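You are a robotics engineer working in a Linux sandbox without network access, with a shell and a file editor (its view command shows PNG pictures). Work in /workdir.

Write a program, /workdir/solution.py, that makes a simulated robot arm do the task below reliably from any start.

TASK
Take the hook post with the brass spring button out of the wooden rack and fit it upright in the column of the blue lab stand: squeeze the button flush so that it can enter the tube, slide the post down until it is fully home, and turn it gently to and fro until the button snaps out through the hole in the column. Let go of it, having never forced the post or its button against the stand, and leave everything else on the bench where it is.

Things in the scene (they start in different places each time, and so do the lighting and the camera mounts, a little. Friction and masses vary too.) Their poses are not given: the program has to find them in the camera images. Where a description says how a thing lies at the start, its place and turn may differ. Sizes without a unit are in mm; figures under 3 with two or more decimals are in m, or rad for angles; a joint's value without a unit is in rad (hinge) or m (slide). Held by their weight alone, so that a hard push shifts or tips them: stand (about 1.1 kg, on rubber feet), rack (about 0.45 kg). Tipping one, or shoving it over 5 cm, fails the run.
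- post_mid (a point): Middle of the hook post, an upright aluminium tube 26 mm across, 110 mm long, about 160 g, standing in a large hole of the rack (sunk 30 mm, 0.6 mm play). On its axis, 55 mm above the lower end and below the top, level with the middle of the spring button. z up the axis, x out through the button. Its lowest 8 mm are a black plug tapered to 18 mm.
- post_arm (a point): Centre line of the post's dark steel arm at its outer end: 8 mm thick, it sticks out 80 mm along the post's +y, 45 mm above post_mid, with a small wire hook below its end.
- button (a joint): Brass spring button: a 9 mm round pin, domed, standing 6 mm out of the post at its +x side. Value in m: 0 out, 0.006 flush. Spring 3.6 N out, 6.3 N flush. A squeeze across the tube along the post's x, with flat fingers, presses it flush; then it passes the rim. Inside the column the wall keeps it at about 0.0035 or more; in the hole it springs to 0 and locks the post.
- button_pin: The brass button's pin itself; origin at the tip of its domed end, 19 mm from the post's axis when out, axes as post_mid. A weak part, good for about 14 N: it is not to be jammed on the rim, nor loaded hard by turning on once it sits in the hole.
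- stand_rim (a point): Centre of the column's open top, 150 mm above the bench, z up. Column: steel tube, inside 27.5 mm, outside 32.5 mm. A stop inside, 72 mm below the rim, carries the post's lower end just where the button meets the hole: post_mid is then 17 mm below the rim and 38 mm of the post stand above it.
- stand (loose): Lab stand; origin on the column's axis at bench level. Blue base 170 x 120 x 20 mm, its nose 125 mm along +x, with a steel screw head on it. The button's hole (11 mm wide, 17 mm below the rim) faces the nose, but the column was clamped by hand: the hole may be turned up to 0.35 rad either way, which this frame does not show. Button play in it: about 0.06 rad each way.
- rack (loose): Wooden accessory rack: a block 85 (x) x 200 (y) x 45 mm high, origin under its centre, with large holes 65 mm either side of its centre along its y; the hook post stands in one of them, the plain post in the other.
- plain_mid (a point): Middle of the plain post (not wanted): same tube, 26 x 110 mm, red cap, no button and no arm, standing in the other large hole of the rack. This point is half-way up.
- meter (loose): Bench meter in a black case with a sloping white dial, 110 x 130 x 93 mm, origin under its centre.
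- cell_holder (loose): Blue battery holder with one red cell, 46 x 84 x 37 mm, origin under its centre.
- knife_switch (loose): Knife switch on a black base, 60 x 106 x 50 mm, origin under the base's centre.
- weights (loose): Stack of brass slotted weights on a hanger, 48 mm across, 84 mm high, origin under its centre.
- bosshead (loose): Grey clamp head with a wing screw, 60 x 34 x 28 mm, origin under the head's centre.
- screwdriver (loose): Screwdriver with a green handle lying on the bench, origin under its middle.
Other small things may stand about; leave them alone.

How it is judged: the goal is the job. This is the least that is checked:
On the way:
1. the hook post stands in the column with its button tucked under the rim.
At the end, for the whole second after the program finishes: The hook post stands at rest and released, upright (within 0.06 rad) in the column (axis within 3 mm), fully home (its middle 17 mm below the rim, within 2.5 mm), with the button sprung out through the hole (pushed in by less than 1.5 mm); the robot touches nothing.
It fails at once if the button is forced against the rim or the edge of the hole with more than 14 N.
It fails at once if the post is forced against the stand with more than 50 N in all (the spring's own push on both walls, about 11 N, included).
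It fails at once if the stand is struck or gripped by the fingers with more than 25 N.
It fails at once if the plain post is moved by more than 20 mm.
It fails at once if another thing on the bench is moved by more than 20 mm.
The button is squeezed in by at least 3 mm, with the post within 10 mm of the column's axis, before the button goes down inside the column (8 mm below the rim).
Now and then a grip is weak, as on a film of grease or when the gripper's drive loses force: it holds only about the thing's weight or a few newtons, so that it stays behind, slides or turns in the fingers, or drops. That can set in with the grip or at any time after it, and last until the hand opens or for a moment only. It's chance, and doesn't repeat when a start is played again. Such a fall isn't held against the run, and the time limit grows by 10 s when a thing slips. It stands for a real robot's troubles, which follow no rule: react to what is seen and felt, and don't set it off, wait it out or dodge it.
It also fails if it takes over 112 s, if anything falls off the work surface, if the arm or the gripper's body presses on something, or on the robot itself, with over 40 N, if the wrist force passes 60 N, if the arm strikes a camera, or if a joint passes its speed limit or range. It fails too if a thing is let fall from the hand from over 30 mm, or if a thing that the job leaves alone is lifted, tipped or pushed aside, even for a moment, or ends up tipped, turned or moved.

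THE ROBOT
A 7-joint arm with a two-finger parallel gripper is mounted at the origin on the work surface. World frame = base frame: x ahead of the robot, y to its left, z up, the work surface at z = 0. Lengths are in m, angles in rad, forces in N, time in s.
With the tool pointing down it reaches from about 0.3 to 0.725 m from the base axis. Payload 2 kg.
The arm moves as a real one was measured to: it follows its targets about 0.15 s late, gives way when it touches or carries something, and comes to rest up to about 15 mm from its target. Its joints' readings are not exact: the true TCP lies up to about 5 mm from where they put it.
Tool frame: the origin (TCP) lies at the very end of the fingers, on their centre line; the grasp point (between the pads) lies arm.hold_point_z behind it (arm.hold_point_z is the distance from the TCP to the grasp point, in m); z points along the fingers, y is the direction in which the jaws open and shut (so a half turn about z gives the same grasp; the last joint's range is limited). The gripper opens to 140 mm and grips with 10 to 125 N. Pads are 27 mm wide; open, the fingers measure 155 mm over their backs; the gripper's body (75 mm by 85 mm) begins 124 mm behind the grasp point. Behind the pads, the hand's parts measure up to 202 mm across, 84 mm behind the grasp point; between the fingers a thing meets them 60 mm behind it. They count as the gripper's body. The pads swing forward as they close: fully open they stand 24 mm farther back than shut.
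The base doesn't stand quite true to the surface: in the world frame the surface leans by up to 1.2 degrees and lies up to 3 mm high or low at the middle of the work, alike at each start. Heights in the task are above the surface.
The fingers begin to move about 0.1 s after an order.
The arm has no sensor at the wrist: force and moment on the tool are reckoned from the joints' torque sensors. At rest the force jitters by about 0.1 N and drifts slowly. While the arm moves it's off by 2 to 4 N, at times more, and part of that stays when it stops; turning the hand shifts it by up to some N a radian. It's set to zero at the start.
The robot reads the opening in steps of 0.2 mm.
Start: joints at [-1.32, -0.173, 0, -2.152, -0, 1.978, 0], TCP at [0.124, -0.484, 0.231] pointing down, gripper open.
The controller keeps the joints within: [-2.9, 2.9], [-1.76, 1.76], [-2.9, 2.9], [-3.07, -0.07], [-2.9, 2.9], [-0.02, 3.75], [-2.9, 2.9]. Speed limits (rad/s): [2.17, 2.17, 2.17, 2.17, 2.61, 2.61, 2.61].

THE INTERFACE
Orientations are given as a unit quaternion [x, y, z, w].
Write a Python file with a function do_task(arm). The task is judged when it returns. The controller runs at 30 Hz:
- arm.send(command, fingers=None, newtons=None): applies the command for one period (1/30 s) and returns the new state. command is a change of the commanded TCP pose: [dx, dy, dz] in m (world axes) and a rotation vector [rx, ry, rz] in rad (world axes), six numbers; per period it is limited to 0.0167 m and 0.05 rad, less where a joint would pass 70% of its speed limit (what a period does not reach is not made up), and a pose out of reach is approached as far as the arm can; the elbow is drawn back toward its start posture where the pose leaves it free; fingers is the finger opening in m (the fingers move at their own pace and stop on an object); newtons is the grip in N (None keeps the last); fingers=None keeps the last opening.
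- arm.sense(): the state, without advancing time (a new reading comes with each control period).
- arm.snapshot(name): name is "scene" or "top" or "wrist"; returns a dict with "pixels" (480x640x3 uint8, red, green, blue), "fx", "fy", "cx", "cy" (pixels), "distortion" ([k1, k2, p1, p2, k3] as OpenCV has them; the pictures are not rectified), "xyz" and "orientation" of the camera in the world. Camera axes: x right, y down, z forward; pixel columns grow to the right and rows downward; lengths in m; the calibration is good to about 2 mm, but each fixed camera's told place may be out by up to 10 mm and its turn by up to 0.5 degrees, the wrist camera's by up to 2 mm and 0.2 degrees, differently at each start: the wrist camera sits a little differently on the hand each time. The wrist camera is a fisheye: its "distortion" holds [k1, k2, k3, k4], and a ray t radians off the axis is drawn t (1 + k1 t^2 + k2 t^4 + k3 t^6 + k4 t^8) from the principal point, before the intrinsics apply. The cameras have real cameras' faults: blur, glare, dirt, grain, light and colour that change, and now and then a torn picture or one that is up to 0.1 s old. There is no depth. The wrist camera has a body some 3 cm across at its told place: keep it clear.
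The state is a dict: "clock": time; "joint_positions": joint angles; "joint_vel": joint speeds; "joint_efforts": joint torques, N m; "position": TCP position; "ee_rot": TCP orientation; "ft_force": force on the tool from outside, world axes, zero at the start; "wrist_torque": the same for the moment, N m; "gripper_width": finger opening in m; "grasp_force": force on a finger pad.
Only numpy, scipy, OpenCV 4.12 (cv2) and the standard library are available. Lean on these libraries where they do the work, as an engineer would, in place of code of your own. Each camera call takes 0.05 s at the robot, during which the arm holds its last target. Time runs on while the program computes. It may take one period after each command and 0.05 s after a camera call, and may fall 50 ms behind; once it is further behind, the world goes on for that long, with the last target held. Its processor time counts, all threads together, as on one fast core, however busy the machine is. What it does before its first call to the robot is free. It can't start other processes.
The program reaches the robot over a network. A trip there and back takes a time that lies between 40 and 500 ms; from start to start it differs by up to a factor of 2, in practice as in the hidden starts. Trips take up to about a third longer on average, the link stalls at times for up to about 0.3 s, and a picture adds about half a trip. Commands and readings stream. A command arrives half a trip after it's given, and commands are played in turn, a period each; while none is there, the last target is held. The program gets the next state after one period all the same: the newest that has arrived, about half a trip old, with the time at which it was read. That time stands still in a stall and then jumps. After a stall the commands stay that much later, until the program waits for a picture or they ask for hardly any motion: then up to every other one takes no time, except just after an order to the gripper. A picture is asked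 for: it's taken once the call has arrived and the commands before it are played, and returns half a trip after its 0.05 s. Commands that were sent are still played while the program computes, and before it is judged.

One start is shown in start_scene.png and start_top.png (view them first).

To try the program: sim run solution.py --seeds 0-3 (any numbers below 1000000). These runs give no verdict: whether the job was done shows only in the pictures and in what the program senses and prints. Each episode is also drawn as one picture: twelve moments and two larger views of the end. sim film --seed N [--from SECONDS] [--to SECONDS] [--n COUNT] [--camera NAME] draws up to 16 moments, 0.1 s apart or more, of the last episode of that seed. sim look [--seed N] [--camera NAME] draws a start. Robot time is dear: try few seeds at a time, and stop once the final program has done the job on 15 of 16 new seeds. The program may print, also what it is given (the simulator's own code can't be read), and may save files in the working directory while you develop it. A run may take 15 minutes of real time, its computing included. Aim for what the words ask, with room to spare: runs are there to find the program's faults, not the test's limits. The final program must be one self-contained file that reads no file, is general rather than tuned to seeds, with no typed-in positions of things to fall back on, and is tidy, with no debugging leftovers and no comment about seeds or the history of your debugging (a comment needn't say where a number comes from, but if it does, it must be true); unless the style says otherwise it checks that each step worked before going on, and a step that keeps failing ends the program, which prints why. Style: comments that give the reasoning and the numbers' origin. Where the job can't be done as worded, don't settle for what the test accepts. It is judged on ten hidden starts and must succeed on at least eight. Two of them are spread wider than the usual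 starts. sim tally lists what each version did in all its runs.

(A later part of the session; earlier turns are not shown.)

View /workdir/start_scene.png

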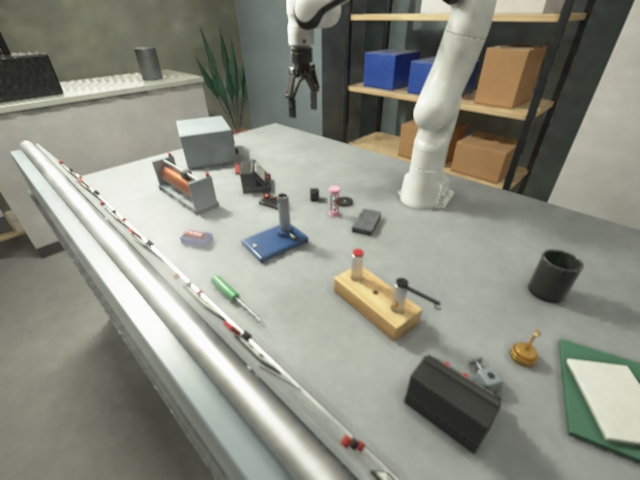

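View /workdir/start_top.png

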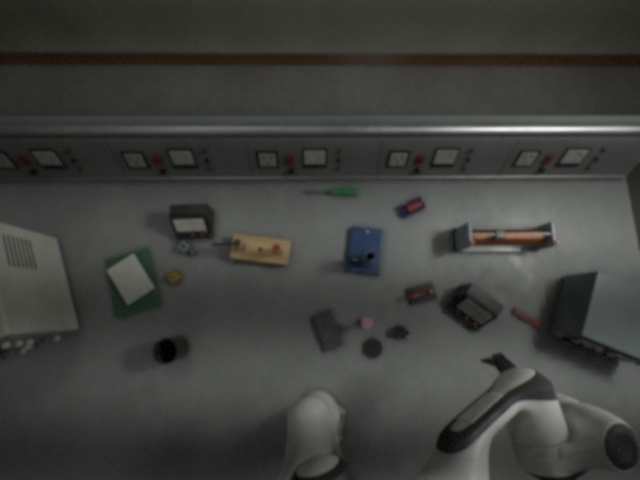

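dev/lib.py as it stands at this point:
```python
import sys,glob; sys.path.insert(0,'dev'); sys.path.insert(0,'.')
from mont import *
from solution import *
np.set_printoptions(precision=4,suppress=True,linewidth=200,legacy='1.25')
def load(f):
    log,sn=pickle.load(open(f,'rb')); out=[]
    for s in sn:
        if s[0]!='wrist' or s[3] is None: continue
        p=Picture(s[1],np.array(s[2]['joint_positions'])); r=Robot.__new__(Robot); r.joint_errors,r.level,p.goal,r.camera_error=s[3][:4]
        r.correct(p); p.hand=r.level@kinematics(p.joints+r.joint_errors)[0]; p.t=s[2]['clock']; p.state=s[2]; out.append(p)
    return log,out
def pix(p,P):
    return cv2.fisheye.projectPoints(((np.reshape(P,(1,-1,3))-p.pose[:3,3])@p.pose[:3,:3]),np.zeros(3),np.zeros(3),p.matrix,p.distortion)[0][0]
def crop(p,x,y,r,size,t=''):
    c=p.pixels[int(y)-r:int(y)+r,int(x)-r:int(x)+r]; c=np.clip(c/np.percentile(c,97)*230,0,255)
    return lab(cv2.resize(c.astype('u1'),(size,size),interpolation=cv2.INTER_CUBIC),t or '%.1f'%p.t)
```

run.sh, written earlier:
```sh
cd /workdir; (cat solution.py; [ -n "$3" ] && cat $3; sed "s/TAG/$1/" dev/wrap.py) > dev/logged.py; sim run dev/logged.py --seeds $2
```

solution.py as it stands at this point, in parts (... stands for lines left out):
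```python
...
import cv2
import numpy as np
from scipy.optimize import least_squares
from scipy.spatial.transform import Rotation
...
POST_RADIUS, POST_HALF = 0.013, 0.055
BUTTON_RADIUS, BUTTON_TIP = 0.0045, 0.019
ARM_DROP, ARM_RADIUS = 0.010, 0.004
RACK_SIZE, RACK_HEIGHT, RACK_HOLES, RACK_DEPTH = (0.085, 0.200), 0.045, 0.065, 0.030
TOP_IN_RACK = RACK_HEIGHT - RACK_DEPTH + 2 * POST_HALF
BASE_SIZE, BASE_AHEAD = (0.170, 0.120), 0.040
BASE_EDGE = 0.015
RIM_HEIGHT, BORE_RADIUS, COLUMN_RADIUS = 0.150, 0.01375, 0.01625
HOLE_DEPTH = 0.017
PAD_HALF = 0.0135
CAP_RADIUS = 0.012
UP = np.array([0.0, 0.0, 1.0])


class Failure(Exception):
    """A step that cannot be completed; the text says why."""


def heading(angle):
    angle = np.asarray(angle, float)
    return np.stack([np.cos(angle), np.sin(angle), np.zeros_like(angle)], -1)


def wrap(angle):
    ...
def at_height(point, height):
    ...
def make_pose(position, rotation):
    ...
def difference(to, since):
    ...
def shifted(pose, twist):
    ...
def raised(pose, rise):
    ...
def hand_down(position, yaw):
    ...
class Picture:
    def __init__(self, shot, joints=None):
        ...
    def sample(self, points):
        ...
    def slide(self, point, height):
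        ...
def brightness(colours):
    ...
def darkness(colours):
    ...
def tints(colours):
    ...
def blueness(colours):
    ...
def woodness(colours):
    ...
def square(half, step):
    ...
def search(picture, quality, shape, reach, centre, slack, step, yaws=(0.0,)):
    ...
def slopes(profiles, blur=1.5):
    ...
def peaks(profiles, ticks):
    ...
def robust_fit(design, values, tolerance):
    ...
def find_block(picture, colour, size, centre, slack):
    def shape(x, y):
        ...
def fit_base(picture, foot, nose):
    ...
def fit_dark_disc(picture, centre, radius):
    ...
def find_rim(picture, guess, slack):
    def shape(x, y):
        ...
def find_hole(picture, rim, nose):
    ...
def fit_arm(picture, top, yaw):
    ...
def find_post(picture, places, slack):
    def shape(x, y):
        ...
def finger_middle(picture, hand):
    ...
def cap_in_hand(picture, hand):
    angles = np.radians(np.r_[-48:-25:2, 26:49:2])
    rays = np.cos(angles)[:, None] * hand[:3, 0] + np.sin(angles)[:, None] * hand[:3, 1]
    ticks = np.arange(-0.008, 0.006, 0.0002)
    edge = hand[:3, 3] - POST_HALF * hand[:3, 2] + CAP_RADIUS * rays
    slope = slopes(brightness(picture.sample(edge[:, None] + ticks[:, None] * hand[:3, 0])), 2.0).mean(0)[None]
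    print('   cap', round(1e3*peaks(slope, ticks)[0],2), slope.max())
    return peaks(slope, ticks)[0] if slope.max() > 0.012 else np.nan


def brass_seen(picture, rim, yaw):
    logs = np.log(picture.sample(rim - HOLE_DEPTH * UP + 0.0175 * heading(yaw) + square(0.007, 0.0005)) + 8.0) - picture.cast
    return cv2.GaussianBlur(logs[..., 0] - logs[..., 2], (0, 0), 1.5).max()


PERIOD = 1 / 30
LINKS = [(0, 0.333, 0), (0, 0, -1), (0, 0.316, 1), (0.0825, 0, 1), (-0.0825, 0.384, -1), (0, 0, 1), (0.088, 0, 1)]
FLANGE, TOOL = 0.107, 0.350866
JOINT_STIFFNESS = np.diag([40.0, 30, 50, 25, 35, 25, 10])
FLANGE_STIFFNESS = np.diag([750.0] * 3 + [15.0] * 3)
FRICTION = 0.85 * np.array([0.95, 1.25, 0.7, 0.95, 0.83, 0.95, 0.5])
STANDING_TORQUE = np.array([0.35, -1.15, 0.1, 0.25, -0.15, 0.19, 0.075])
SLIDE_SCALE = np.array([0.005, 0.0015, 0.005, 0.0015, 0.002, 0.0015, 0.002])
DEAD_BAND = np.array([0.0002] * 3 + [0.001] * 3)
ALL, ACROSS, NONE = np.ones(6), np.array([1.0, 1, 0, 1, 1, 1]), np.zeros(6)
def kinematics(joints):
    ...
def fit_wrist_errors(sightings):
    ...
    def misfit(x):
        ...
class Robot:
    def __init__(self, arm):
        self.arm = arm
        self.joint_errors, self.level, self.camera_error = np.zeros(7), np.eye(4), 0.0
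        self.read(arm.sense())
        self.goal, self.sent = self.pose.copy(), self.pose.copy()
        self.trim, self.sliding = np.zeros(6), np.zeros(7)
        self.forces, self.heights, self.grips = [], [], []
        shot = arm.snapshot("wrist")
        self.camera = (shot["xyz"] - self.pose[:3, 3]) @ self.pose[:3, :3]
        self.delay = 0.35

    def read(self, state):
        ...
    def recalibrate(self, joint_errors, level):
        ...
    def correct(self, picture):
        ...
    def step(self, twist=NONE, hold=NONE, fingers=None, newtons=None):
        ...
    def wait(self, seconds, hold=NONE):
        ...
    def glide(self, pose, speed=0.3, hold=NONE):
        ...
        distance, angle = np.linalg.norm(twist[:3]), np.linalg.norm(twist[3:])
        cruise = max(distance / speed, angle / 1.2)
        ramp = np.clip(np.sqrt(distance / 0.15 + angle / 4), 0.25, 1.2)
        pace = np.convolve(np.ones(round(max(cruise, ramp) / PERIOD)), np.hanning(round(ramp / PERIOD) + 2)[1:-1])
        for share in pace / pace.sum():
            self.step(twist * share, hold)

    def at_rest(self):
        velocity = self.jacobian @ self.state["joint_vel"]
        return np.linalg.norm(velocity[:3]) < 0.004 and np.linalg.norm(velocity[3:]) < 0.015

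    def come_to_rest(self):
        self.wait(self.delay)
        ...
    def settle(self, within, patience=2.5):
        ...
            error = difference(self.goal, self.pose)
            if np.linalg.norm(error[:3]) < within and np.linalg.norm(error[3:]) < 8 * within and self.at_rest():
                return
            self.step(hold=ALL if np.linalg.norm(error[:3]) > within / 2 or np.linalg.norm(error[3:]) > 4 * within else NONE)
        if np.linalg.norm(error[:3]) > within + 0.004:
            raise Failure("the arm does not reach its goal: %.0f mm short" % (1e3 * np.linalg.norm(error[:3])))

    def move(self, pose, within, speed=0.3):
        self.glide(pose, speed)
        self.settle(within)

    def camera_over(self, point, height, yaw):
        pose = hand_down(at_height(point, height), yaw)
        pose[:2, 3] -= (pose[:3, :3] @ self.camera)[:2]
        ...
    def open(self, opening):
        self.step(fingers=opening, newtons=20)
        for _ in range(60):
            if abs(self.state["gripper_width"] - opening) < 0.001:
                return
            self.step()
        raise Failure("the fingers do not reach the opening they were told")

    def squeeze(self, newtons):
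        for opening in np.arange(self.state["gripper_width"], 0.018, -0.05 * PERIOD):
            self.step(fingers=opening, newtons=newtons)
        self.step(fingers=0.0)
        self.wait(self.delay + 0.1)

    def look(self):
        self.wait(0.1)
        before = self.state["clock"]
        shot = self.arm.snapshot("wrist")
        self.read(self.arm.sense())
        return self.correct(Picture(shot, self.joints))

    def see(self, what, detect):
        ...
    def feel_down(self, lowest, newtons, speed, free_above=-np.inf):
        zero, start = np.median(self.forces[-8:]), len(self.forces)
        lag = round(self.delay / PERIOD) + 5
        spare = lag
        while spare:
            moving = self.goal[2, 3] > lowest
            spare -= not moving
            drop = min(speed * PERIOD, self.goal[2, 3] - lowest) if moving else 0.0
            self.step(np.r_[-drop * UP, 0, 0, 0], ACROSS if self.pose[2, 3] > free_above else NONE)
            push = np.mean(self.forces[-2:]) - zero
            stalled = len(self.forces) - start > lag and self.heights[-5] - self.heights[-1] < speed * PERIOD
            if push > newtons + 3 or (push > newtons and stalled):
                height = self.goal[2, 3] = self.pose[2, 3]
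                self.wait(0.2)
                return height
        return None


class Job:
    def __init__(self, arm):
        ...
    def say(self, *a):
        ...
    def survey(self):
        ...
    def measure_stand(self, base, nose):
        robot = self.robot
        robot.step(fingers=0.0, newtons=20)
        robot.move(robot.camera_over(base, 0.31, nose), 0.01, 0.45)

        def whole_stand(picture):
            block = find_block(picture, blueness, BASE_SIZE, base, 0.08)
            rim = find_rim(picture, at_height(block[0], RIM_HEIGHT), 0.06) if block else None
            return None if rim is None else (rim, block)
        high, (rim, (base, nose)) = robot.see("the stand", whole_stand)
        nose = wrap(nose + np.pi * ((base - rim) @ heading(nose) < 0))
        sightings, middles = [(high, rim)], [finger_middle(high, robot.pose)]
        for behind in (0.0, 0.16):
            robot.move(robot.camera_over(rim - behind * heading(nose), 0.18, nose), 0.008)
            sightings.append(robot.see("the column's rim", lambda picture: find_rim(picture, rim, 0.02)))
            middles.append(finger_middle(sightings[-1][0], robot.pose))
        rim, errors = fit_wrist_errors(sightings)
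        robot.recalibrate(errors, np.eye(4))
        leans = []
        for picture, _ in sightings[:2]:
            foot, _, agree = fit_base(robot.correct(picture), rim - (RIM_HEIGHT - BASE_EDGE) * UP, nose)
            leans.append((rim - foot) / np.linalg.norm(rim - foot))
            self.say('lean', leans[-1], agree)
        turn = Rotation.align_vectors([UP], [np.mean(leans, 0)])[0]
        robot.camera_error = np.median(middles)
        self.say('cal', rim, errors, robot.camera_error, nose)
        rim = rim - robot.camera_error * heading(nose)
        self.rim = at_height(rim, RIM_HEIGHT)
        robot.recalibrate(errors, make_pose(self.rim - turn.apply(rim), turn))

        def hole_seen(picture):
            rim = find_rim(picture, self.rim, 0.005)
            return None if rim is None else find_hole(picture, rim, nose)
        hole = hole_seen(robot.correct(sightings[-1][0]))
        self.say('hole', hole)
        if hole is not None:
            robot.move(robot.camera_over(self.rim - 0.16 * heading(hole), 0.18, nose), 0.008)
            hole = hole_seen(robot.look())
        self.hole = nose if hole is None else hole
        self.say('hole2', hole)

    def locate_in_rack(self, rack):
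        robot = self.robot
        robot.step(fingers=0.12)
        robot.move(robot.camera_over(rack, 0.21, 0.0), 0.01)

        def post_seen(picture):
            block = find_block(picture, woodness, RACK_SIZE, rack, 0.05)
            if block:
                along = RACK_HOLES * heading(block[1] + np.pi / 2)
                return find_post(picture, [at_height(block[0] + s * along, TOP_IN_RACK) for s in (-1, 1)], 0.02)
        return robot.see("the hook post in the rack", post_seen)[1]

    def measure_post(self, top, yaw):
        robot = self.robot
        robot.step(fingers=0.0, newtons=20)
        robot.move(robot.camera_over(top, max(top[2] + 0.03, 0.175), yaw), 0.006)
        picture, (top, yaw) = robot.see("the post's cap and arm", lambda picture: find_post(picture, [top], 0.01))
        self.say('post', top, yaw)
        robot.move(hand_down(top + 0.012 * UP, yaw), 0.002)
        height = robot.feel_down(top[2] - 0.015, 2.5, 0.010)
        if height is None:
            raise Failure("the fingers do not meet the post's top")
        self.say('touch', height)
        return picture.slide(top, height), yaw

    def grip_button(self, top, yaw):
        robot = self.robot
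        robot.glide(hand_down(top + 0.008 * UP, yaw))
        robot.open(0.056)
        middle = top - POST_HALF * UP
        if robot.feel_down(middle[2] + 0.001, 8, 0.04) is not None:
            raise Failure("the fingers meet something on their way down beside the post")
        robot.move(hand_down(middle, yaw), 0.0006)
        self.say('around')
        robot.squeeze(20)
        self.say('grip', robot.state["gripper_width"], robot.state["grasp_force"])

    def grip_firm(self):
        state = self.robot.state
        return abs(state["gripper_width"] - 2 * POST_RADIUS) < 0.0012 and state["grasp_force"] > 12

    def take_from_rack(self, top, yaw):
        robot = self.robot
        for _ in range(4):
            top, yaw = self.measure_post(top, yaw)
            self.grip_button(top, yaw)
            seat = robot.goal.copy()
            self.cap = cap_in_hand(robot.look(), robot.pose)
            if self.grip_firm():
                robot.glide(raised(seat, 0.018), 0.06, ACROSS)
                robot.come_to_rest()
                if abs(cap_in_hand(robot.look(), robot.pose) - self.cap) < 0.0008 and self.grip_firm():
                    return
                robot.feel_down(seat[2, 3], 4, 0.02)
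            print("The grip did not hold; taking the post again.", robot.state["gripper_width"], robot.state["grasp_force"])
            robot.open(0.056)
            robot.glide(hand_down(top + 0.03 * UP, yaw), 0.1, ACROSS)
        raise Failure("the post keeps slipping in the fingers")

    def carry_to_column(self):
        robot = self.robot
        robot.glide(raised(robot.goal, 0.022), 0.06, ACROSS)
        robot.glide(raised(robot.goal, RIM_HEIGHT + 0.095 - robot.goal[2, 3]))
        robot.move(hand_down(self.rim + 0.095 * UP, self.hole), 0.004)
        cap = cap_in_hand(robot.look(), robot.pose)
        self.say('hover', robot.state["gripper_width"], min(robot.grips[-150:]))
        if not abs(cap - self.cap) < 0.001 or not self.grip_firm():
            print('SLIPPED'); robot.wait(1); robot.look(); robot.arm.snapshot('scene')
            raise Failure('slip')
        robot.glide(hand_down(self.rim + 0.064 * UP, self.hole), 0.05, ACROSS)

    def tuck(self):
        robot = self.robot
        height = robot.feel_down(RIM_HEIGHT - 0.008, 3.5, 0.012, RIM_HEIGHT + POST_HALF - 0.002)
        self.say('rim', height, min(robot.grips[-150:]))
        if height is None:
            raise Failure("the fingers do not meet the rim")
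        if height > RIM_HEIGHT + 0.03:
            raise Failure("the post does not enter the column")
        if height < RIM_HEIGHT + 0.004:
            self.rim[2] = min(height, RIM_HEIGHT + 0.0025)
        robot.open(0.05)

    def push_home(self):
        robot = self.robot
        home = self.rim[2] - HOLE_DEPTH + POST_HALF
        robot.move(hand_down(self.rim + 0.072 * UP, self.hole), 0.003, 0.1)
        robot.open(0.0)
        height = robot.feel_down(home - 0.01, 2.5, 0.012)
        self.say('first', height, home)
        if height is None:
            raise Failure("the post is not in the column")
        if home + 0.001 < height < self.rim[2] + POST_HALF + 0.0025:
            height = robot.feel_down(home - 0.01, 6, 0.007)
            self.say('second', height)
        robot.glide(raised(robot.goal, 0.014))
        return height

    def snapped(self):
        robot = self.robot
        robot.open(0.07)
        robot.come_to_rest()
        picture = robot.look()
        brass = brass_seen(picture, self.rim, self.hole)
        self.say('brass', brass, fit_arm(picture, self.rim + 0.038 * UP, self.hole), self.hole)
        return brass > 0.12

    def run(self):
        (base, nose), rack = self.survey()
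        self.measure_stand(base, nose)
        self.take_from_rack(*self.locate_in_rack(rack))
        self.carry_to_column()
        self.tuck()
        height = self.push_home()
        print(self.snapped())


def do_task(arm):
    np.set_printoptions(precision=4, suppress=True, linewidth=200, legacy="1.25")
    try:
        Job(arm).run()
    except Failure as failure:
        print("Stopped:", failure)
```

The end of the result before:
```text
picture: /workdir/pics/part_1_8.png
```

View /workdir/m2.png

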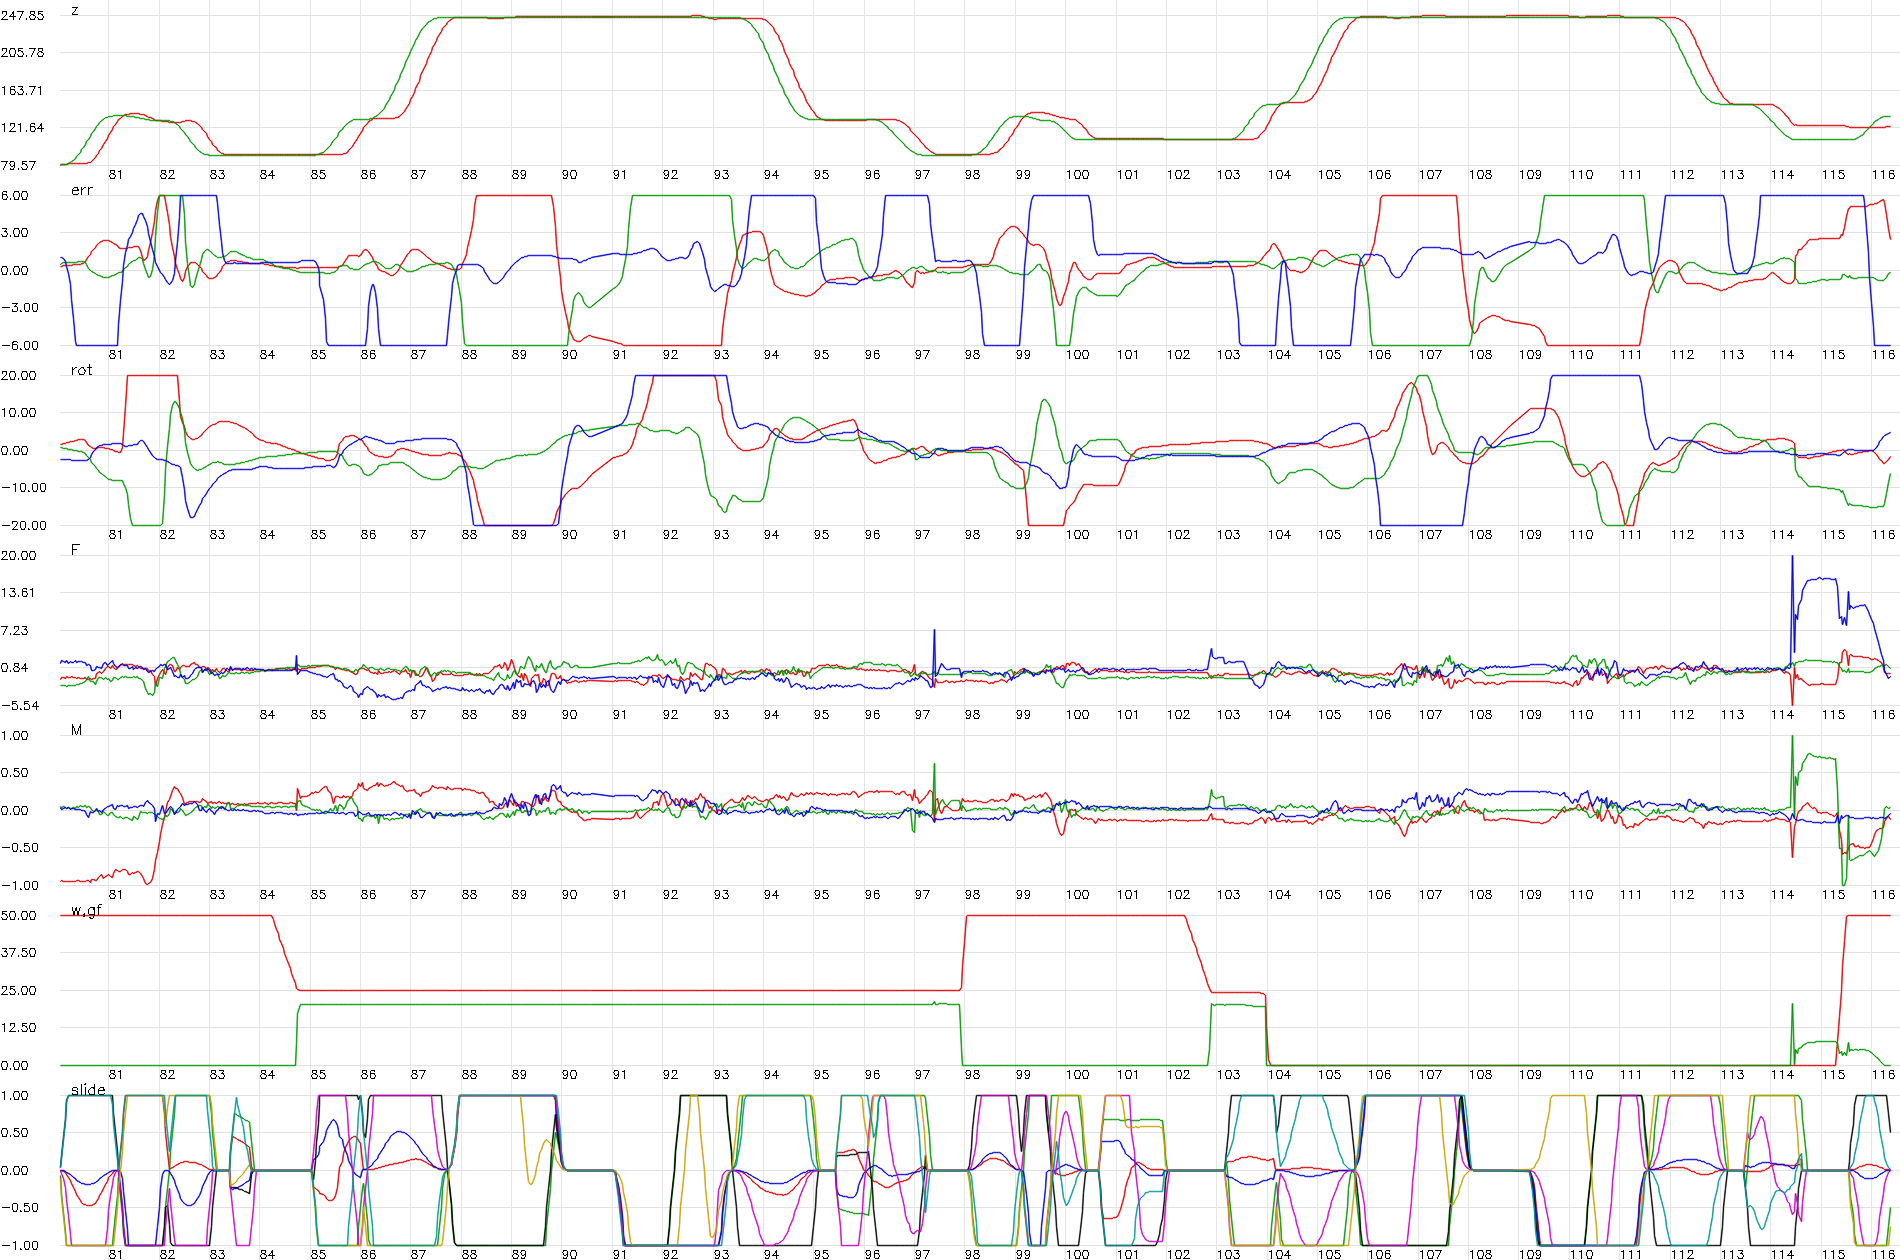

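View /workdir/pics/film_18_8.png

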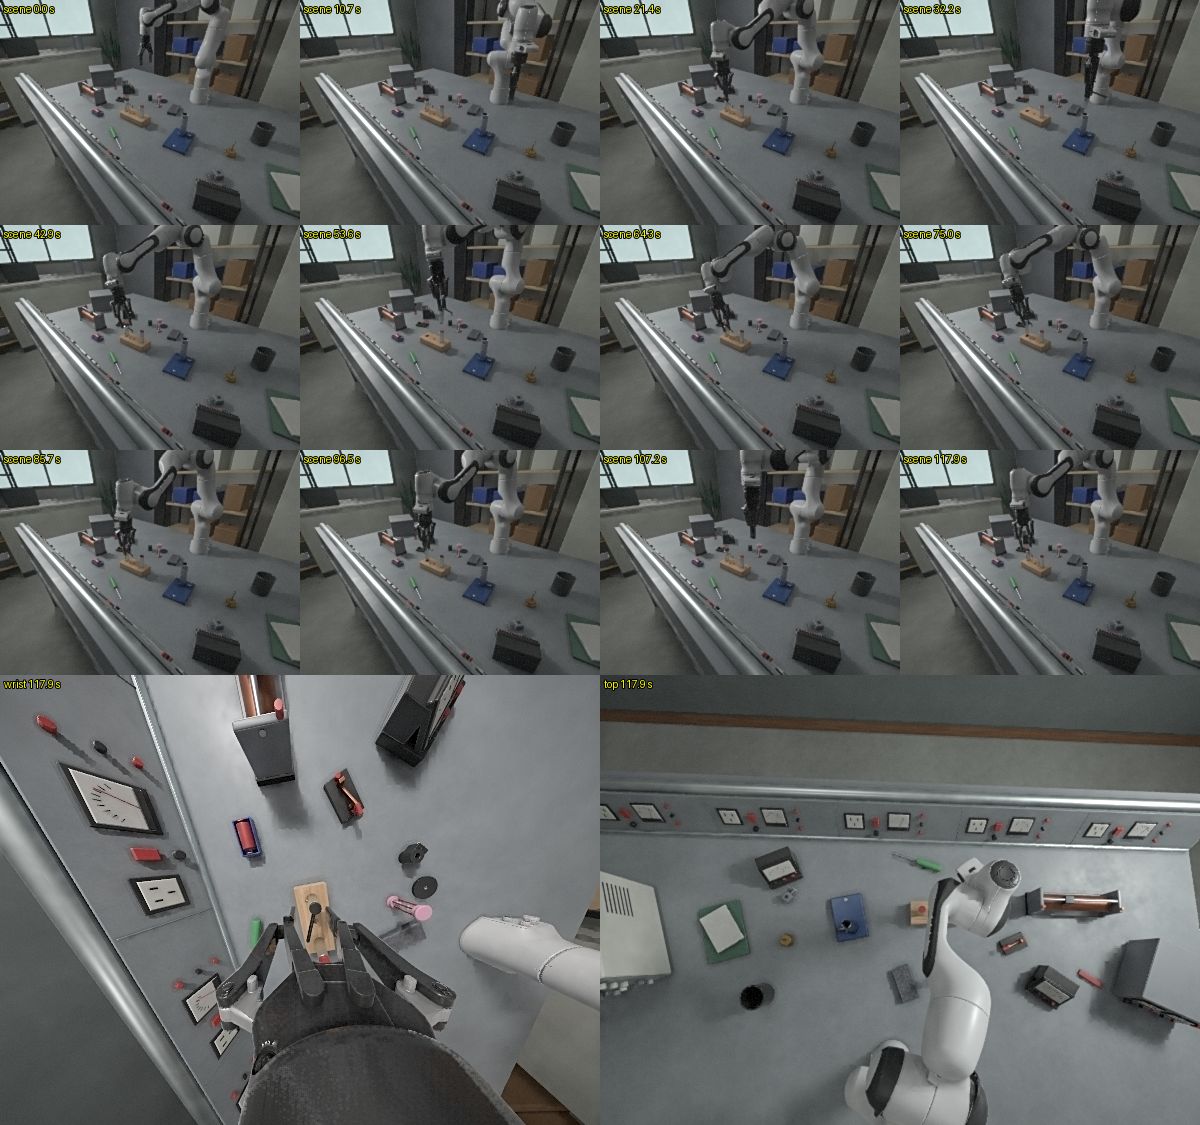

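```bash
cd /workdir; cat > dev/t4.py <<'EOF'
import sys,time; sys.path.insert(0,'dev')
from lib import *
def held_post(picture, hand):
    """Pose of a post that has slid or swung between the pads: its lower end and its swing in the tool frame."""
    def score(slide, swing, offset):
        axis = np.stack([np.sin(swing), 0 * swing, -np.cos(swing)], -1)[:, None]
        ahead = np.cross(axis, [0, 1, 0])
        top = np.stack([offset, 0 * offset, 0 * offset - 0.008], -1)[:, None] + (POST_HALF - 0.008 - slide)[:, None, None] * axis
        total = 0
        for drop, radius, degrees, signed in OUTLINES:
            angles = np.radians(degrees)[:, None]
            out = np.cos(angles) * ahead + np.sin(angles) * [0, 1, 0]
            edge = top - np.reshape(drop, (-1, 1)) * axis + radius * out
            sight = edge - camera
            tangent = np.cross(axis, out) if np.size(drop) == 1 else axis + 0 * out
            normal = np.cross(sight, tangent)
            normal *= np.sign((normal * (edge - (top - (POST_HALF if np.size(drop)==1 and drop>.05 else np.reshape(drop, (-1, 1))) * axis))).sum(-1, keepdims=True)) / np.linalg.norm(normal, axis=-1, keepdims=True)
            inner, outer = (np.log(picture.sample((edge + s * 0.0009 * normal) @ hand[:3, :3].T + hand[:3, 3]) + 8) for s in (-1, 1))
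            step = (outer - inner).mean(-1) if signed else np.linalg.norm(outer - inner, axis=-1) / 1.7
            total = total + np.tanh(step / 0.4).mean(1)
        return total
    camera = (picture.pose[:3, 3] - hand[:3, 3]) @ hand[:3, :3]
    best = np.array([0.024, 0.25, 0.0])
    for spans in ([(0.027, 13), (0.55, 57), (0.005, 7)], [(0.005, 11), (0.04, 11), (0.003, 11)]):
        grid = best + np.stack(np.meshgrid(*[np.linspace(-h, h, n) for h, n in spans]), -1).reshape(-1, 3)
        scores = score(*grid.T)
        best = grid[scores.argmax()]
    slide, swing, offset = best
    return np.array([offset, 0, -0.008]) - (POST_HALF + 0.008 + slide) * np.array([np.sin(swing), 0, -np.cos(swing)]), swing, scores.max()
OUTLINES=[(0.0,0.012,np.r_[-60:-24:7,25:61:7],True),(0.005,0.013,np.r_[130:231:10],True),(0.102,0.013,np.r_[120:241:10],False),
          (np.tile(np.linspace(.062,.098,5),2),0.013,np.repeat([-95,85],5),False)]
truth=[[float(v) for v in l.split()[1:]] for f in('dev/h13.txt','dev/i8.txt') for l in open(f) if 'TRUTH' in l]
pics=[p for f in sorted(glob.glob('data/r[hi]*')) for p in load(f)[1][6:]]
T=list(zip(pics,truth))[:9]+[(load(f)[1][-2],[0,.055,0]) for f in sorted(glob.glob('data/rf*'))]
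for p,t in T:
    t0=time.process_time(); tip,sw,sc=held_post(p,p.hand); print(np.round(t,3),'err tip',((tip[[0,2]]-t[:2])*1e3).round(1),'swing',round(sw-t[2],3),round(sc,2),round(time.process_time()-t0,2))
print(held_post(pics[9],pics[9].hand))
EOF
python3 dev/t4.py
```

```text
[-0.004  0.06   0.055] err tip [-8.  -1.1] swing 0.058 3.24 0.07
[-0.03   0.077  0.335] err tip [-2.3 -6.2] swing -0.023 3.18 0.07
[-0.037  0.056  0.53 ] err tip [-1.9 -2.7] swing -0.025 2.62 0.07
[ 0.019  0.076 -0.187] err tip [-26.4   2.5] swing 0.24 2.96 0.07
[-0.007  0.096  0.078] err tip [0.5 6.5] swing -0.002 2.72 0.07
[-0.013  0.07   0.159] err tip [-2.8 -5.5] swing -0.007 2.98 0.07
[-0.028  0.078  0.324] err tip [-2.8 -3.4] swing -0.011 3.01 0.07
[-0.033  0.057  0.477] err tip [-3.7 -5.3] swing -0.019 2.73 0.07
[ 0.009  0.077 -0.131] err tip [-2.2 -1.6] swing 0.011 2.56 0.07
[0.    0.055 0.   ] err tip [-11.9   1.6] swing 0.105 2.87 0.07
[0.    0.055 0.   ] err tip [-2.7 -2.5] swing 0.014 2.69 0.07
[0.    0.055 0.   ] err tip [-11.6   1.1] swing 0.113 2.99 0.07
[0.    0.055 0.   ] err tip [-1.8 -2. ] swing 0.003 2.49 0.07
[0.    0.055 0.   ] err tip [-2.3 -1. ] swing 0.011 2.83 0.07
[0.    0.055 0.   ] err tip [-1.  8.] swing 0.022 2.94 0.07
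[0.    0.055 0.   ] err tip [-6.8  0.4] swing 0.046 2.86 0.07
[0.    0.055 0.   ] err tip [-3.4 -2. ] swing 0.019 3.04 0.07
(array([-0.0111,  0.    ,  0.0837]), 0.07685714285714286, 1.7594924)
```

```bash
cd /workdir; cp solution.py dev/v2.py; python3 - <<'EOF'
s=open('solution.py').read()
s=s.replace("    print('   cap', round(1e3*peaks(slope, ticks)[0],2), slope.max())\n","")
s=s.replace('''def brass_seen''','''def held_post(views):
    picture, hand = views[0]
    camera = (picture.pose[:3, 3] - hand[:3, 3]) @ hand[:3, :3]
    jaws, pivot = np.array([0.0, 1.0, 0.0]), 0.008
    outlines = [(0.0, CAP_RADIUS, np.r_[-60:-24:7, 25:61:7], True),
                (0.005, POST_RADIUS, np.r_[130:231:10], True),
                (0.102, POST_RADIUS, np.r_[120:241:10], False),
                (np.tile(np.linspace(0.062, 0.098, 5), 2), POST_RADIUS, np.repeat([-95, 85], 5), False)]

    def place(slide, swing, offset):
        axis = np.stack([np.sin(swing), 0 * swing, -np.cos(swing)], -1)[:, None]
        through = np.stack([offset, 0 * offset, 0 * offset - pivot], -1)[:, None]
        return through + (POST_HALF - pivot - slide)[:, None, None] * axis, axis

    def score(top, axis):
        total = 0
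        for drop, radius, degrees, dark_inside in outlines:
            angles = np.radians(degrees)[:, None]
            out = np.cos(angles) * np.cross(axis, jaws) + np.sin(angles) * jaws
            edge = top - np.reshape(drop, (-1, 1)) * axis + radius * out
            normal = np.cross(edge - camera, np.cross(axis, out) if np.isscalar(drop) else axis)
            normal *= 0.0009 * np.sign(np.sum(normal * out, -1, keepdims=True)) / np.linalg.norm(normal, axis=-1, keepdims=True)
            steps = []
            for picture, hand in views:
                inner, outer = (np.log(picture.sample((edge + s * normal) @ hand[:3, :3].T + hand[:3, 3]) + 8) for s in (-1, 1))
                steps.append((outer - inner).mean(-1) if dark_inside else np.linalg.norm(outer - inner, axis=-1) / 1.7)
            steps = np.tanh(np.array(steps) / 0.3)
            total = total + (steps.mean(0) + steps.min(0)).mean(1) / 2
        return total

    best = np.array([0.024, 0.25, 0.0])
    for spans in ([(0.027, 13), (0.6, 81), (0.005, 7)], [(0.005, 11), (0.04, 11), (0.003, 11)]):
        grid = best + np.stack(np.meshgrid(*[np.linspace(-h, h, n) for h, n in spans]), -1).reshape(-1, 3)
        scores = score(*place(*grid.T))
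        best = grid[scores.argmax()]
    top, axis = place(*best[:, None])
    print('held', best, scores.max(), (top - 2 * POST_HALF * axis).ravel())
    return ((top - 2 * POST_HALF * axis).ravel(), best[1]) if scores.max() > 1.2 else None


def brass_seen''')
s=s.replace("        self.delay = 0.35\n","        self.delay, self.picture_times = 0.4, []\n")
s=s.replace('''        return self.correct(Picture(shot, self.joints))''','''        self.picture_times.append(self.state["clock"] - before)
        self.delay = (np.median(self.picture_times) - 0.05) / 1.5 + 0.2
        return self.correct(Picture(shot, self.joints))''')
a=s.index("    def glide"); b=s.index("    def at_rest")
s=s[:a]+'''    def glide(self, *poses, speed=0.3, hold=NONE):
        legs = [difference(to, since) for since, to in zip((self.goal, *poses), poses)]
        sizes = np.linalg.norm(np.reshape(legs, (-1, 2, 3)), axis=2)
        ramp = np.clip(np.sqrt(sizes.sum(0) @ [1 / 0.15, 1 / 4]), 0.25, 1.1)
        counts = [round(max(distance / speed, angle / 1.2, 0.7 * ramp) / PERIOD) for distance, angle in sizes]
        steps = np.vstack([np.tile(leg / count, (count, 1)) for leg, count in zip(legs, counts)])
        window = np.hanning(round(ramp / PERIOD) + 2)[1:-1]
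        for twist in np.transpose([np.convolve(column, window / window.sum()) for column in steps.T]):
            self.step(twist, hold)
        self.goal = poses[-1].copy()

'''+s[b:]
s=s.replace('''    def move(self, pose, within, speed=0.3):
        self.glide(pose, speed)''','''    def move(self, *poses, within, speed=0.3):
        self.glide(*poses, speed=speed)''')
a=s.index("    def squeeze"); b=s.index("    def look")
s=s[:a]+s[b:]
s=s.replace('''        zero, start = np.median(self.forces[-8:]), len(self.forces)
''','''        zero, start = np.median(self.forces[-8:]), len(self.forces)
        speed *= min(1, 0.38 / self.delay)
''')
import re
s=s.replace("nose), 0.01, 0.45)","nose), within=0.01, speed=0.45)").replace("nose), 0.008)","nose), within=0.008)").replace("0.0), 0.01)","0.0), within=0.01)").replace("yaw), 0.006)","yaw), within=0.006)").replace("yaw), 0.002)","yaw), within=0.002)")
s=s.replace("        self.hole = nose if hole is None else hole\n","        self.nose, self.hole = nose, nose if hole is None else hole\n").replace("foot, _, agree = fit_base","foot, nose, agree = fit_base").replace("            self.say('lean', leans[-1], agree)\n","").replace("self.say('cal', rim,","self.say('cal', np.mean(leans,0), agree, rim,")
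s=s.replace('''        return robot.see("the hook post in the rack", post_seen)[1]''','''        return robot.see("the hook post in the rack", post_seen)[1]''')
a=s.index("    def grip_button"); b=s.index("def do_task")
s=s[:a]+'''    def grip_button(self, top, yaw):
        robot = self.robot
        middle, stand_out = top - POST_HALF * UP, BUTTON_TIP - POST_RADIUS
        aside = stand_out / 2 * heading(yaw)
        robot.glide(hand_down(top + aside + 0.008 * UP, yaw))
        robot.open(0.050)
        if robot.feel_down(middle[2] + 0.006, 6, 0.04) is not None:
            raise Failure("the fingers meet something on their way down beside the post")
        robot.glide(hand_down(middle + aside, yaw), hold=ACROSS)
        robot.settle(0.0006)
        self.say('around')
        robot.open(0.035)
        count = 24
        for opening in np.linspace(2 * POST_RADIUS + stand_out, 2 * POST_RADIUS, count):
            robot.step(np.r_[-aside / count, 0, 0, 0], fingers=opening)
        robot.step(fingers=0.0, newtons=20)
        robot.wait(robot.delay + 0.1)
        self.say('grip', robot.state["gripper_width"], robot.state["grasp_force"])

    def grip_firm(self):
        state = self.robot.state
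        return abs(state["gripper_width"] - 2 * POST_RADIUS) < 0.0012 and state["grasp_force"] > 12

    def cap_unmoved(self, picture):
        cap = cap_in_hand(picture, self.robot.pose)
        self.say('cap', round(1e3 * (cap - self.cap), 2), self.robot.state["gripper_width"], self.robot.state["grasp_force"])
        return abs(cap - self.cap) < 0.0007

    def take_from_rack(self, top, yaw):
        robot = self.robot
        for _ in range(4):
            top, yaw = self.measure_post(top, yaw)
            self.grip_button(top, yaw)
            seat = robot.goal.copy()
            self.cap = cap_in_hand(robot.look(), robot.pose)
            if self.grip_firm():
                robot.glide(raised(seat, 0.018), speed=0.06, hold=ACROSS)
                robot.come_to_rest()
                if self.cap_unmoved(robot.look()) and self.grip_firm():
                    return
                robot.feel_down(seat[2, 3], 2.5, 0.012)
            print("The grip did not hold; taking the post again.")
            robot.open(0.050)
            robot.glide(hand_down(top + 0.03 * UP, yaw), speed=0.1, hold=ACROSS)
        raise Failure("the post keeps slipping in the fingers")

    def how_held(self):
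        robot = self.robot
        picture = robot.look()
        if robot.state["gripper_width"] < 0.018:
            raise Dropped()
        if self.cap_unmoved(picture):
            return POST_HALF * UP, 0.0
        print("The post has shifted in the fingers; measuring how it hangs.")
        views = [(picture, robot.pose)]
        over_base = self.rim + 0.11 * UP + 0.07 * heading(self.nose) - 0.045 * heading(self.hole + np.pi / 2)
        robot.move(hand_down(over_base, self.hole), within=0.01)
        views.append((robot.look(), robot.pose))
        if robot.state["gripper_width"] < 0.018:
            raise Dropped()
        held = held_post(views)
        if held is None:
            raise Failure("cannot make out how the post hangs in the fingers")
        return held

    def lower_into_column(self):
        robot = self.robot
        hover = hand_down(self.rim + 0.095 * UP, self.hole)
        robot.glide(raised(robot.goal, hover[2, 3] - robot.goal[2, 3]), hover, speed=0.25)
        robot.come_to_rest()
        for _ in range(3):
            tip, swing = self.how_held()
            entry = shifted(hover, np.r_[0, 0, 0, -swing * hover[:3, 1]])
            entry[:3, 3] = self.rim - entry[:3, :3] @ tip
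            if swing:
                robot.move(raised(entry, 0.035), within=0.003)
            robot.glide(raised(entry, 0.012 if swing else 0.008), speed=0.06, hold=ACROSS)
            robot.settle(0.0012)
            self.say('entry')
            height = robot.feel_down(entry[2, 3] - POST_HALF - 0.012, 3.5, 0.012, entry[2, 3] - 0.002)
            self.say('rim', height, min(robot.grips[-100:]))
            if height is None:
                raise Failure("nothing stops the post at the rim")
            if height < entry[2, 3] - 0.018:
                break
            print("The post does not enter the column; looking again.")
            robot.glide(raised(entry, 0.04), robot.camera_over(self.rim, hover[2, 3] + 0.015, self.hole), speed=0.1)
            robot.come_to_rest()
            self.rim = robot.see("the column's rim", lambda picture: find_rim(picture, self.rim, 0.02))[1]
            hover[:2, 3] = self.rim[:2]
            robot.move(raised(hover, 0.015), within=0.01)
        else:
            raise Failure("the post does not enter the column")
        if not swing:
            self.note_rim(height)
        robot.open(0.050)
        robot.glide(raised(robot.goal, self.rim[2] + 0.075 - height), speed=0.1)

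    def note_rim(self, height):
        if height is not None and height < RIM_HEIGHT + 0.004:
            self.rim[2] = min(height, RIM_HEIGHT + 0.0025)

    def push_home(self):
        robot = self.robot
        for _ in range(4):
            home = self.rim[2] - HOLE_DEPTH + POST_HALF
            robot.move(hand_down(self.rim + 0.070 * UP, self.hole), within=0.003, speed=0.1)
            robot.open(0.0)
            height = robot.feel_down(home - 0.008, 2.5, 0.012)
            self.say('first', height, home)
            if height is None:
                raise Failure("the post is not in the column")
            if home + 0.001 < height < self.rim[2] + POST_HALF + 0.0025:
                height = robot.feel_down(home - 0.008, 6, 0.007) or height
                self.say('second', height)
            robot.glide(raised(robot.goal, 0.014))
            if height < home + 0.003:
                return
            if height < self.rim[2] + POST_HALF + 0.002:
                continue
            print("The button rests on the rim; squeezing it there.")
            self.tuck_in_place(height)
        raise Failure("the post does not go home")

    def tuck_in_place(self, height):
        robot = self.robot
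        robot.open(0.07)
        robot.come_to_rest()
        yaw = robot.see("the post's arm", lambda picture: find_post(picture, [at_height(self.rim, height)], 0.008))[1][1]
        self.grip_button(at_height(self.rim, height), yaw)
        if self.grip_firm():
            robot.glide(hand_down(robot.goal[:3, 3], self.hole), speed=0.1)
            robot.come_to_rest()
            height = robot.feel_down(RIM_HEIGHT - 0.008, 3.5, 0.008, np.inf)
            self.say('rim', height)
            self.note_rim(height)
        robot.open(0.050)
        robot.glide(raised(robot.goal, 0.072), speed=0.1)

    def turn_lightly(self, yaw, turn):
        robot = self.robot
        grip = hand_down(self.rim + 0.012 * UP, yaw)
        robot.move(hand_down(robot.goal[:3, 3], yaw), grip, within=0.0008, speed=0.08)
        robot.open(2 * POST_RADIUS + 0.002)
        opening = 2 * POST_RADIUS - 0.0002
        for _ in range(4):
            robot.step(fingers=opening, newtons=10)
            robot.wait(robot.delay + 0.1)
            excess = robot.state["grasp_force"] - 3.0
            self.say('light', opening, excess + 3)
            if abs(excess) < 0.8:
                break
            opening += excess / 9000
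        if excess < 1.0:
            count = round(abs(turn) / 0.2 / PERIOD) + 1
            for _ in range(count):
                robot.step(np.r_[0, 0, 0, turn / count * UP])
            robot.come_to_rest()
        robot.open(0.07)

    def turn_until_snap(self):
        robot = self.robot
        top = self.rim + (POST_HALF - HOLE_DEPTH) * UP
        robot.open(0.07)
        targets = None
        for _ in range(10):
            robot.come_to_rest()
            picture, (_, yaw) = robot.see("the post's arm", lambda picture: find_post(picture, [top], 0.006))
            if not -0.03 < wrap(np.arctan2(robot.goal[1, 1], robot.goal[0, 1]) - yaw) < 0.2:
                robot.move(hand_down(robot.goal[:3, 3], yaw + 0.1), within=0.003)
                picture = robot.look()
            brass = brass_seen(picture, self.rim, yaw)
            self.say('brass', brass, yaw, self.hole)
            if brass > 0.1:
                return
            if targets is None:
                side = 1 if wrap(self.hole - yaw) > 0 else -1
                targets = [self.hole + 0.1 * side, self.hole - 0.1 * side, self.nose - 0.4 * side, self.nose + 0.4 * side]
            if abs(wrap(targets[0] - yaw)) < 0.06:
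                targets.pop(0)
            if not targets:
                break
            self.turn_lightly(yaw, np.clip(wrap(targets[0] - yaw), -0.3, 0.3))
        raise Failure("the button does not snap out through the hole")

    def run(self):
        (base, nose), rack = self.survey()
        self.measure_stand(base, nose)
        self.take_from_rack(*self.locate_in_rack(rack))
        self.lower_into_column()
        self.push_home()
        self.turn_until_snap()
        self.robot.glide(hand_down(self.rim + 0.09 * UP, self.hole), speed=0.1)
        self.robot.come_to_rest()
        print("Done: the post is home and its button stands out through the hole.")


'''+s[b:]
s=s.replace('''def heading''','''class Dropped(Failure):
    pass


def heading''',1)
open('solution.py','w').write(s)
EOF
cat > dev/off.py <<'EOF'

_l=Job.lower_into_column
def l(self):
    true=self.hole; self.hole=true+0.55*(1 if true<0 else -1); _l(self); self.push_home(); self.hole=true; self.push_home=lambda:None
Job.lower_into_column=l
EOF
cat > dev/slip.py <<'EOF'

_t=Job.take_from_rack
def t(self,top,yaw):
    r=self.robot; top,yaw=self.measure_post(top,yaw); self.cap=-.0015
    s,th=((.02,.3) if top[1]>0 else (.008,.06))
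    r.glide(hand_down(top+.01*UP,yaw)); r.open(.056)
    H=hand_down(top,yaw); H=shifted(H,np.r_[0,0,0,th*heading(yaw)]); H[:3,3]=top-(POST_HALF-s-.008)*UP+.008*H[:3,2]
    r.glide(raised(H,.06-s)); r.move(H,within=.0012,speed=.08); r.open(.033); r.step(fingers=0,newtons=20); r.wait(.6)
    tip=(top-.11*UP-r.pose[:3,3])@r.pose[:3,:3]; u=UP@r.pose[:3,:3]; print('TRUTH',tip,np.arctan2(u[0],-u[2]))
    r.glide(raised(H,.03),speed=.06,hold=ACROSS)
Job.take_from_rack=t
EOF
bash dev/run.sh j 14-15 dev/off.py | sed 's/| err.*//'; bash dev/run.sh k 16-17 dev/slip.py
```

```text
seed 14: ran (9.03 s, 0.07 s of it while the program computed)
  peaks (forces smoothed over 0.04 s; joint_speed as a share of its limit): {'wrist_N': 4.7, 'joint_speed': 0.69}
  printed:
    Stopped: the arm does not reach its goal: 107 mm short
    saved rj_0097
seed 15: ran (69.63 s, 0.38 s of it while the program computed)
  peaks (forces smoothed over 0.04 s; joint_speed as a share of its limit): {'wrist_N': 7.75, 'joint_speed': 0.58}
  printed:
    10.3 cal [0.0191 0.0078 0.9998] 1.0 [0.5343 0.2842 0.1505] [ 0.      0.      0.      0.      0.0128 -0.0066  0.0155] 0.00039510723575950915 -0.36302038510437357 
    10.3 hole -0.043305806378974805 
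    12.1 hole2 -0.01191067976052986 
    18.6 post [ 0.5085 -0.2196  0.125 ] 0.32519287545430225 
    22.6 touch 0.12282627491010378 
    29.2 around 
    30.9 grip 0.025374999999999998 19.296269363675265 
    33.0 cap 0.0 0.025374999999999998 19.343938799959233 
    38.3 cap 0.4 0.025374999999999998 19.34431602975053 
    40.4 entry 
    47.4 rim 0.14954459578068588 19.338956065831212 
    54.5 first 0.18776248114409766 0.18754459578068589 
    56.5 brass 0.014568355 0.4672797504485914 -0.01191067976052986 
    60.7 light 0.0258 1.9826546398462597 
    61.3 light 0.025686961626649584 2.893018831964582 
    66.2 brass 0.3525999 -0.13261861922072807 -0.01191067976052986 
    Done: the post is home and its button stands out through the hole.
    saved rj_3959
seed 14 drawn, picture: /workdir/pics/film_20_14.png
seed 15 drawn, picture: /workdir/pics/film_20_15.png
2 run
seed 16: ran (63.71 s, 0.38 s of it while the program computed)
  peaks (forces smoothed over 0.04 s; joint_speed as a share of its limit): {'wrist_N': 5.99, 'joint_speed': 0.46}
  printed:
    10.2 cal [0.0194 0.0052 0.9998] 0.9833333333333333 [0.5972 0.1755 0.1501] [ 0.      0.      0.      0.      0.0136 -0.0021  0.0137] -0.0006406719684600715 0.16047678222823786 | err [ 2.5  2.1 -1.8  3.5 -3.6 -3.5]
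    10.2 hole -0.10713645229171999 | err [ 2.6  2.1 -1.8  3.6 -3.6 -3.5]
    12.1 hole2 -0.13071280548404943 | err [  0.1  -3.1   0.7 -13.3   0.8  -2.3]
    17.1 post [ 0.5189 -0.0837  0.125 ] 0.5461344941785408 | err [ 2.4  0.1 -1.7  2.  -1.6  8.8]
    20.9 touch 0.12423534069911635 | err [-0.8  0.3  0.   1.3  2.3  0.7]
    TRUTH [-0.004   0.0001  0.062 ] 0.06000350104815435
    29.4 cap 0.09 0.0252 20.487621501088142 | err [-1.9  0.4  3.3 -0.5 10.4 -5.2]
    31.5 entry | err [ 0.2 -0.3  0.8 -3.2 -2.7  4.6]
    36.8 rim 0.1609067073022907 20.56770846247673 | err [-1.3 -1.3  0.2 -2.3  6.9  1.8]
    41.7 first 0.20837470254151264 0.188 | err [ 0.  -0.4  0.3 -1.9  0.1 -1.7]
    The button rests on the rim; squeezing it there.
    49.6 around | err [-0.3 -0.4 -0.5 -1.8  0.5  0.7]
    51.3 grip 0.025374999999999998 20.54420636418513 | err [-1.  -0.4  2.3 -1.7  0.3 -0.9]
    52.9 rim 0.14976999555135098 | err [-1.1 -0.4  0.  -2.   1.6 -9.5]
    59.2 first 0.1878622753970087 0.187769995551351 | err [-1.1 -0.2  0.1 -1.7  1.8  1.1]
    61.0 brass 0.18457684 -0.11461911223787442 -0.13071280548404943 | err [-2.1 -0.5 -0.4 -3.3  7.6  1. ]
    Done: the post is home and its button stands out through the hole.
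    saved rk_8112
seed 17: ran (80.52 s, 1.02 s of it while the program computed)
  peaks (forces smoothed over 0.04 s; joint_speed as a share of its limit): {'wrist_N': 5.57, 'joint_speed': 0.44}
  printed:
    10.2 cal [0.0172 0.005  0.9998] 0.9833333333333333 [ 0.4638 -0.2252  0.1546] [0.     0.     0.     0.     0.0174 0.0026 0.0059] -0.001407931276597072 -0.10699232231071586 | err [ 1.7 -2.3 -2.  -2.   2.   1.1]
    10.2 hole 0.1655300699622345 | err [ 1.7 -2.3 -1.9 -2.1  2.   1.1]
    12.0 hole2 0.17720729549238204 | err [ 1.1 -1.6  0.8 -6.6 -2.9  3.4]
    19.3 post [0.626  0.2379 0.125 ] 0.0008292910507293 | err [-2.3  1.4  2.   5.   9.6  0.8]
    24.0 touch 0.12469533136673097 | err [-0.6 -0.1  0.1 -0.8  2.8 -0.5]
    TRUTH [-0.0246  0.0001  0.0714] 0.2990047690927006
    34.1 cap -3.41 0.02485 21.048395410180092 | err [ 1.8 -1.9 -0.1 -8.1 -5.3  2.9]
    The post has shifted in the fingers; measuring how it hangs.
    held [ 0.02    0.296  -0.0026] 3.4273748 [-0.0268  0.      0.0714]
    42.1 entry | err [-0.7 -0.6 -0.2  0.1  1.7 -0.3]
    45.1 rim 0.20187427901145621 21.051209717988968 | err [-1.   5.   0.4 11.8  4.5 -0.8]
    The post does not enter the column; looking again.
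    50.0 cap -3.73 0.02485 21.032617539167404 | err [-4.1  3.9  1.9 11.9 12.3  2.8]
    The post has shifted in the fingers; measuring how it hangs.
    held [ 0.02    0.296  -0.0026] 3.3305326 [-0.0268  0.      0.0714]
    57.0 entry | err [-0.6  0.4 -0.6  0.7  3.2  1.2]
    59.9 rim 0.20211554920203173 21.043548211455345 | err [-0.2  4.9  0.4 13.3  2.4 -0.5]
    The post does not enter the column; looking again.
    64.8 cap -3.73 0.02485 21.031769961118698 | err [-4.4  2.5  1.7 10.5 12.8  1.2]
    The post has shifted in the fingers; measuring how it hangs.
    held [ 0.018   0.288  -0.0032] 3.370527 [-0.0262  0.      0.0697]
    71.7 entry | err [-0.5  0.3 -1.   1.1  3.7  1.1]
    74.5 rim 0.20202373273855279 21.04479007422924 | err [-0.8  4.3  0.3 11.9  4.2 -0.9]
    The post does not enter the column; looking again.
    Stopped: the post does not enter the column
    saved rk_1215
seed 16 drawn, picture: /workdir/pics/film_22_16.png
seed 17 drawn, picture: /workdir/pics/film_22_17.png
2 run
```

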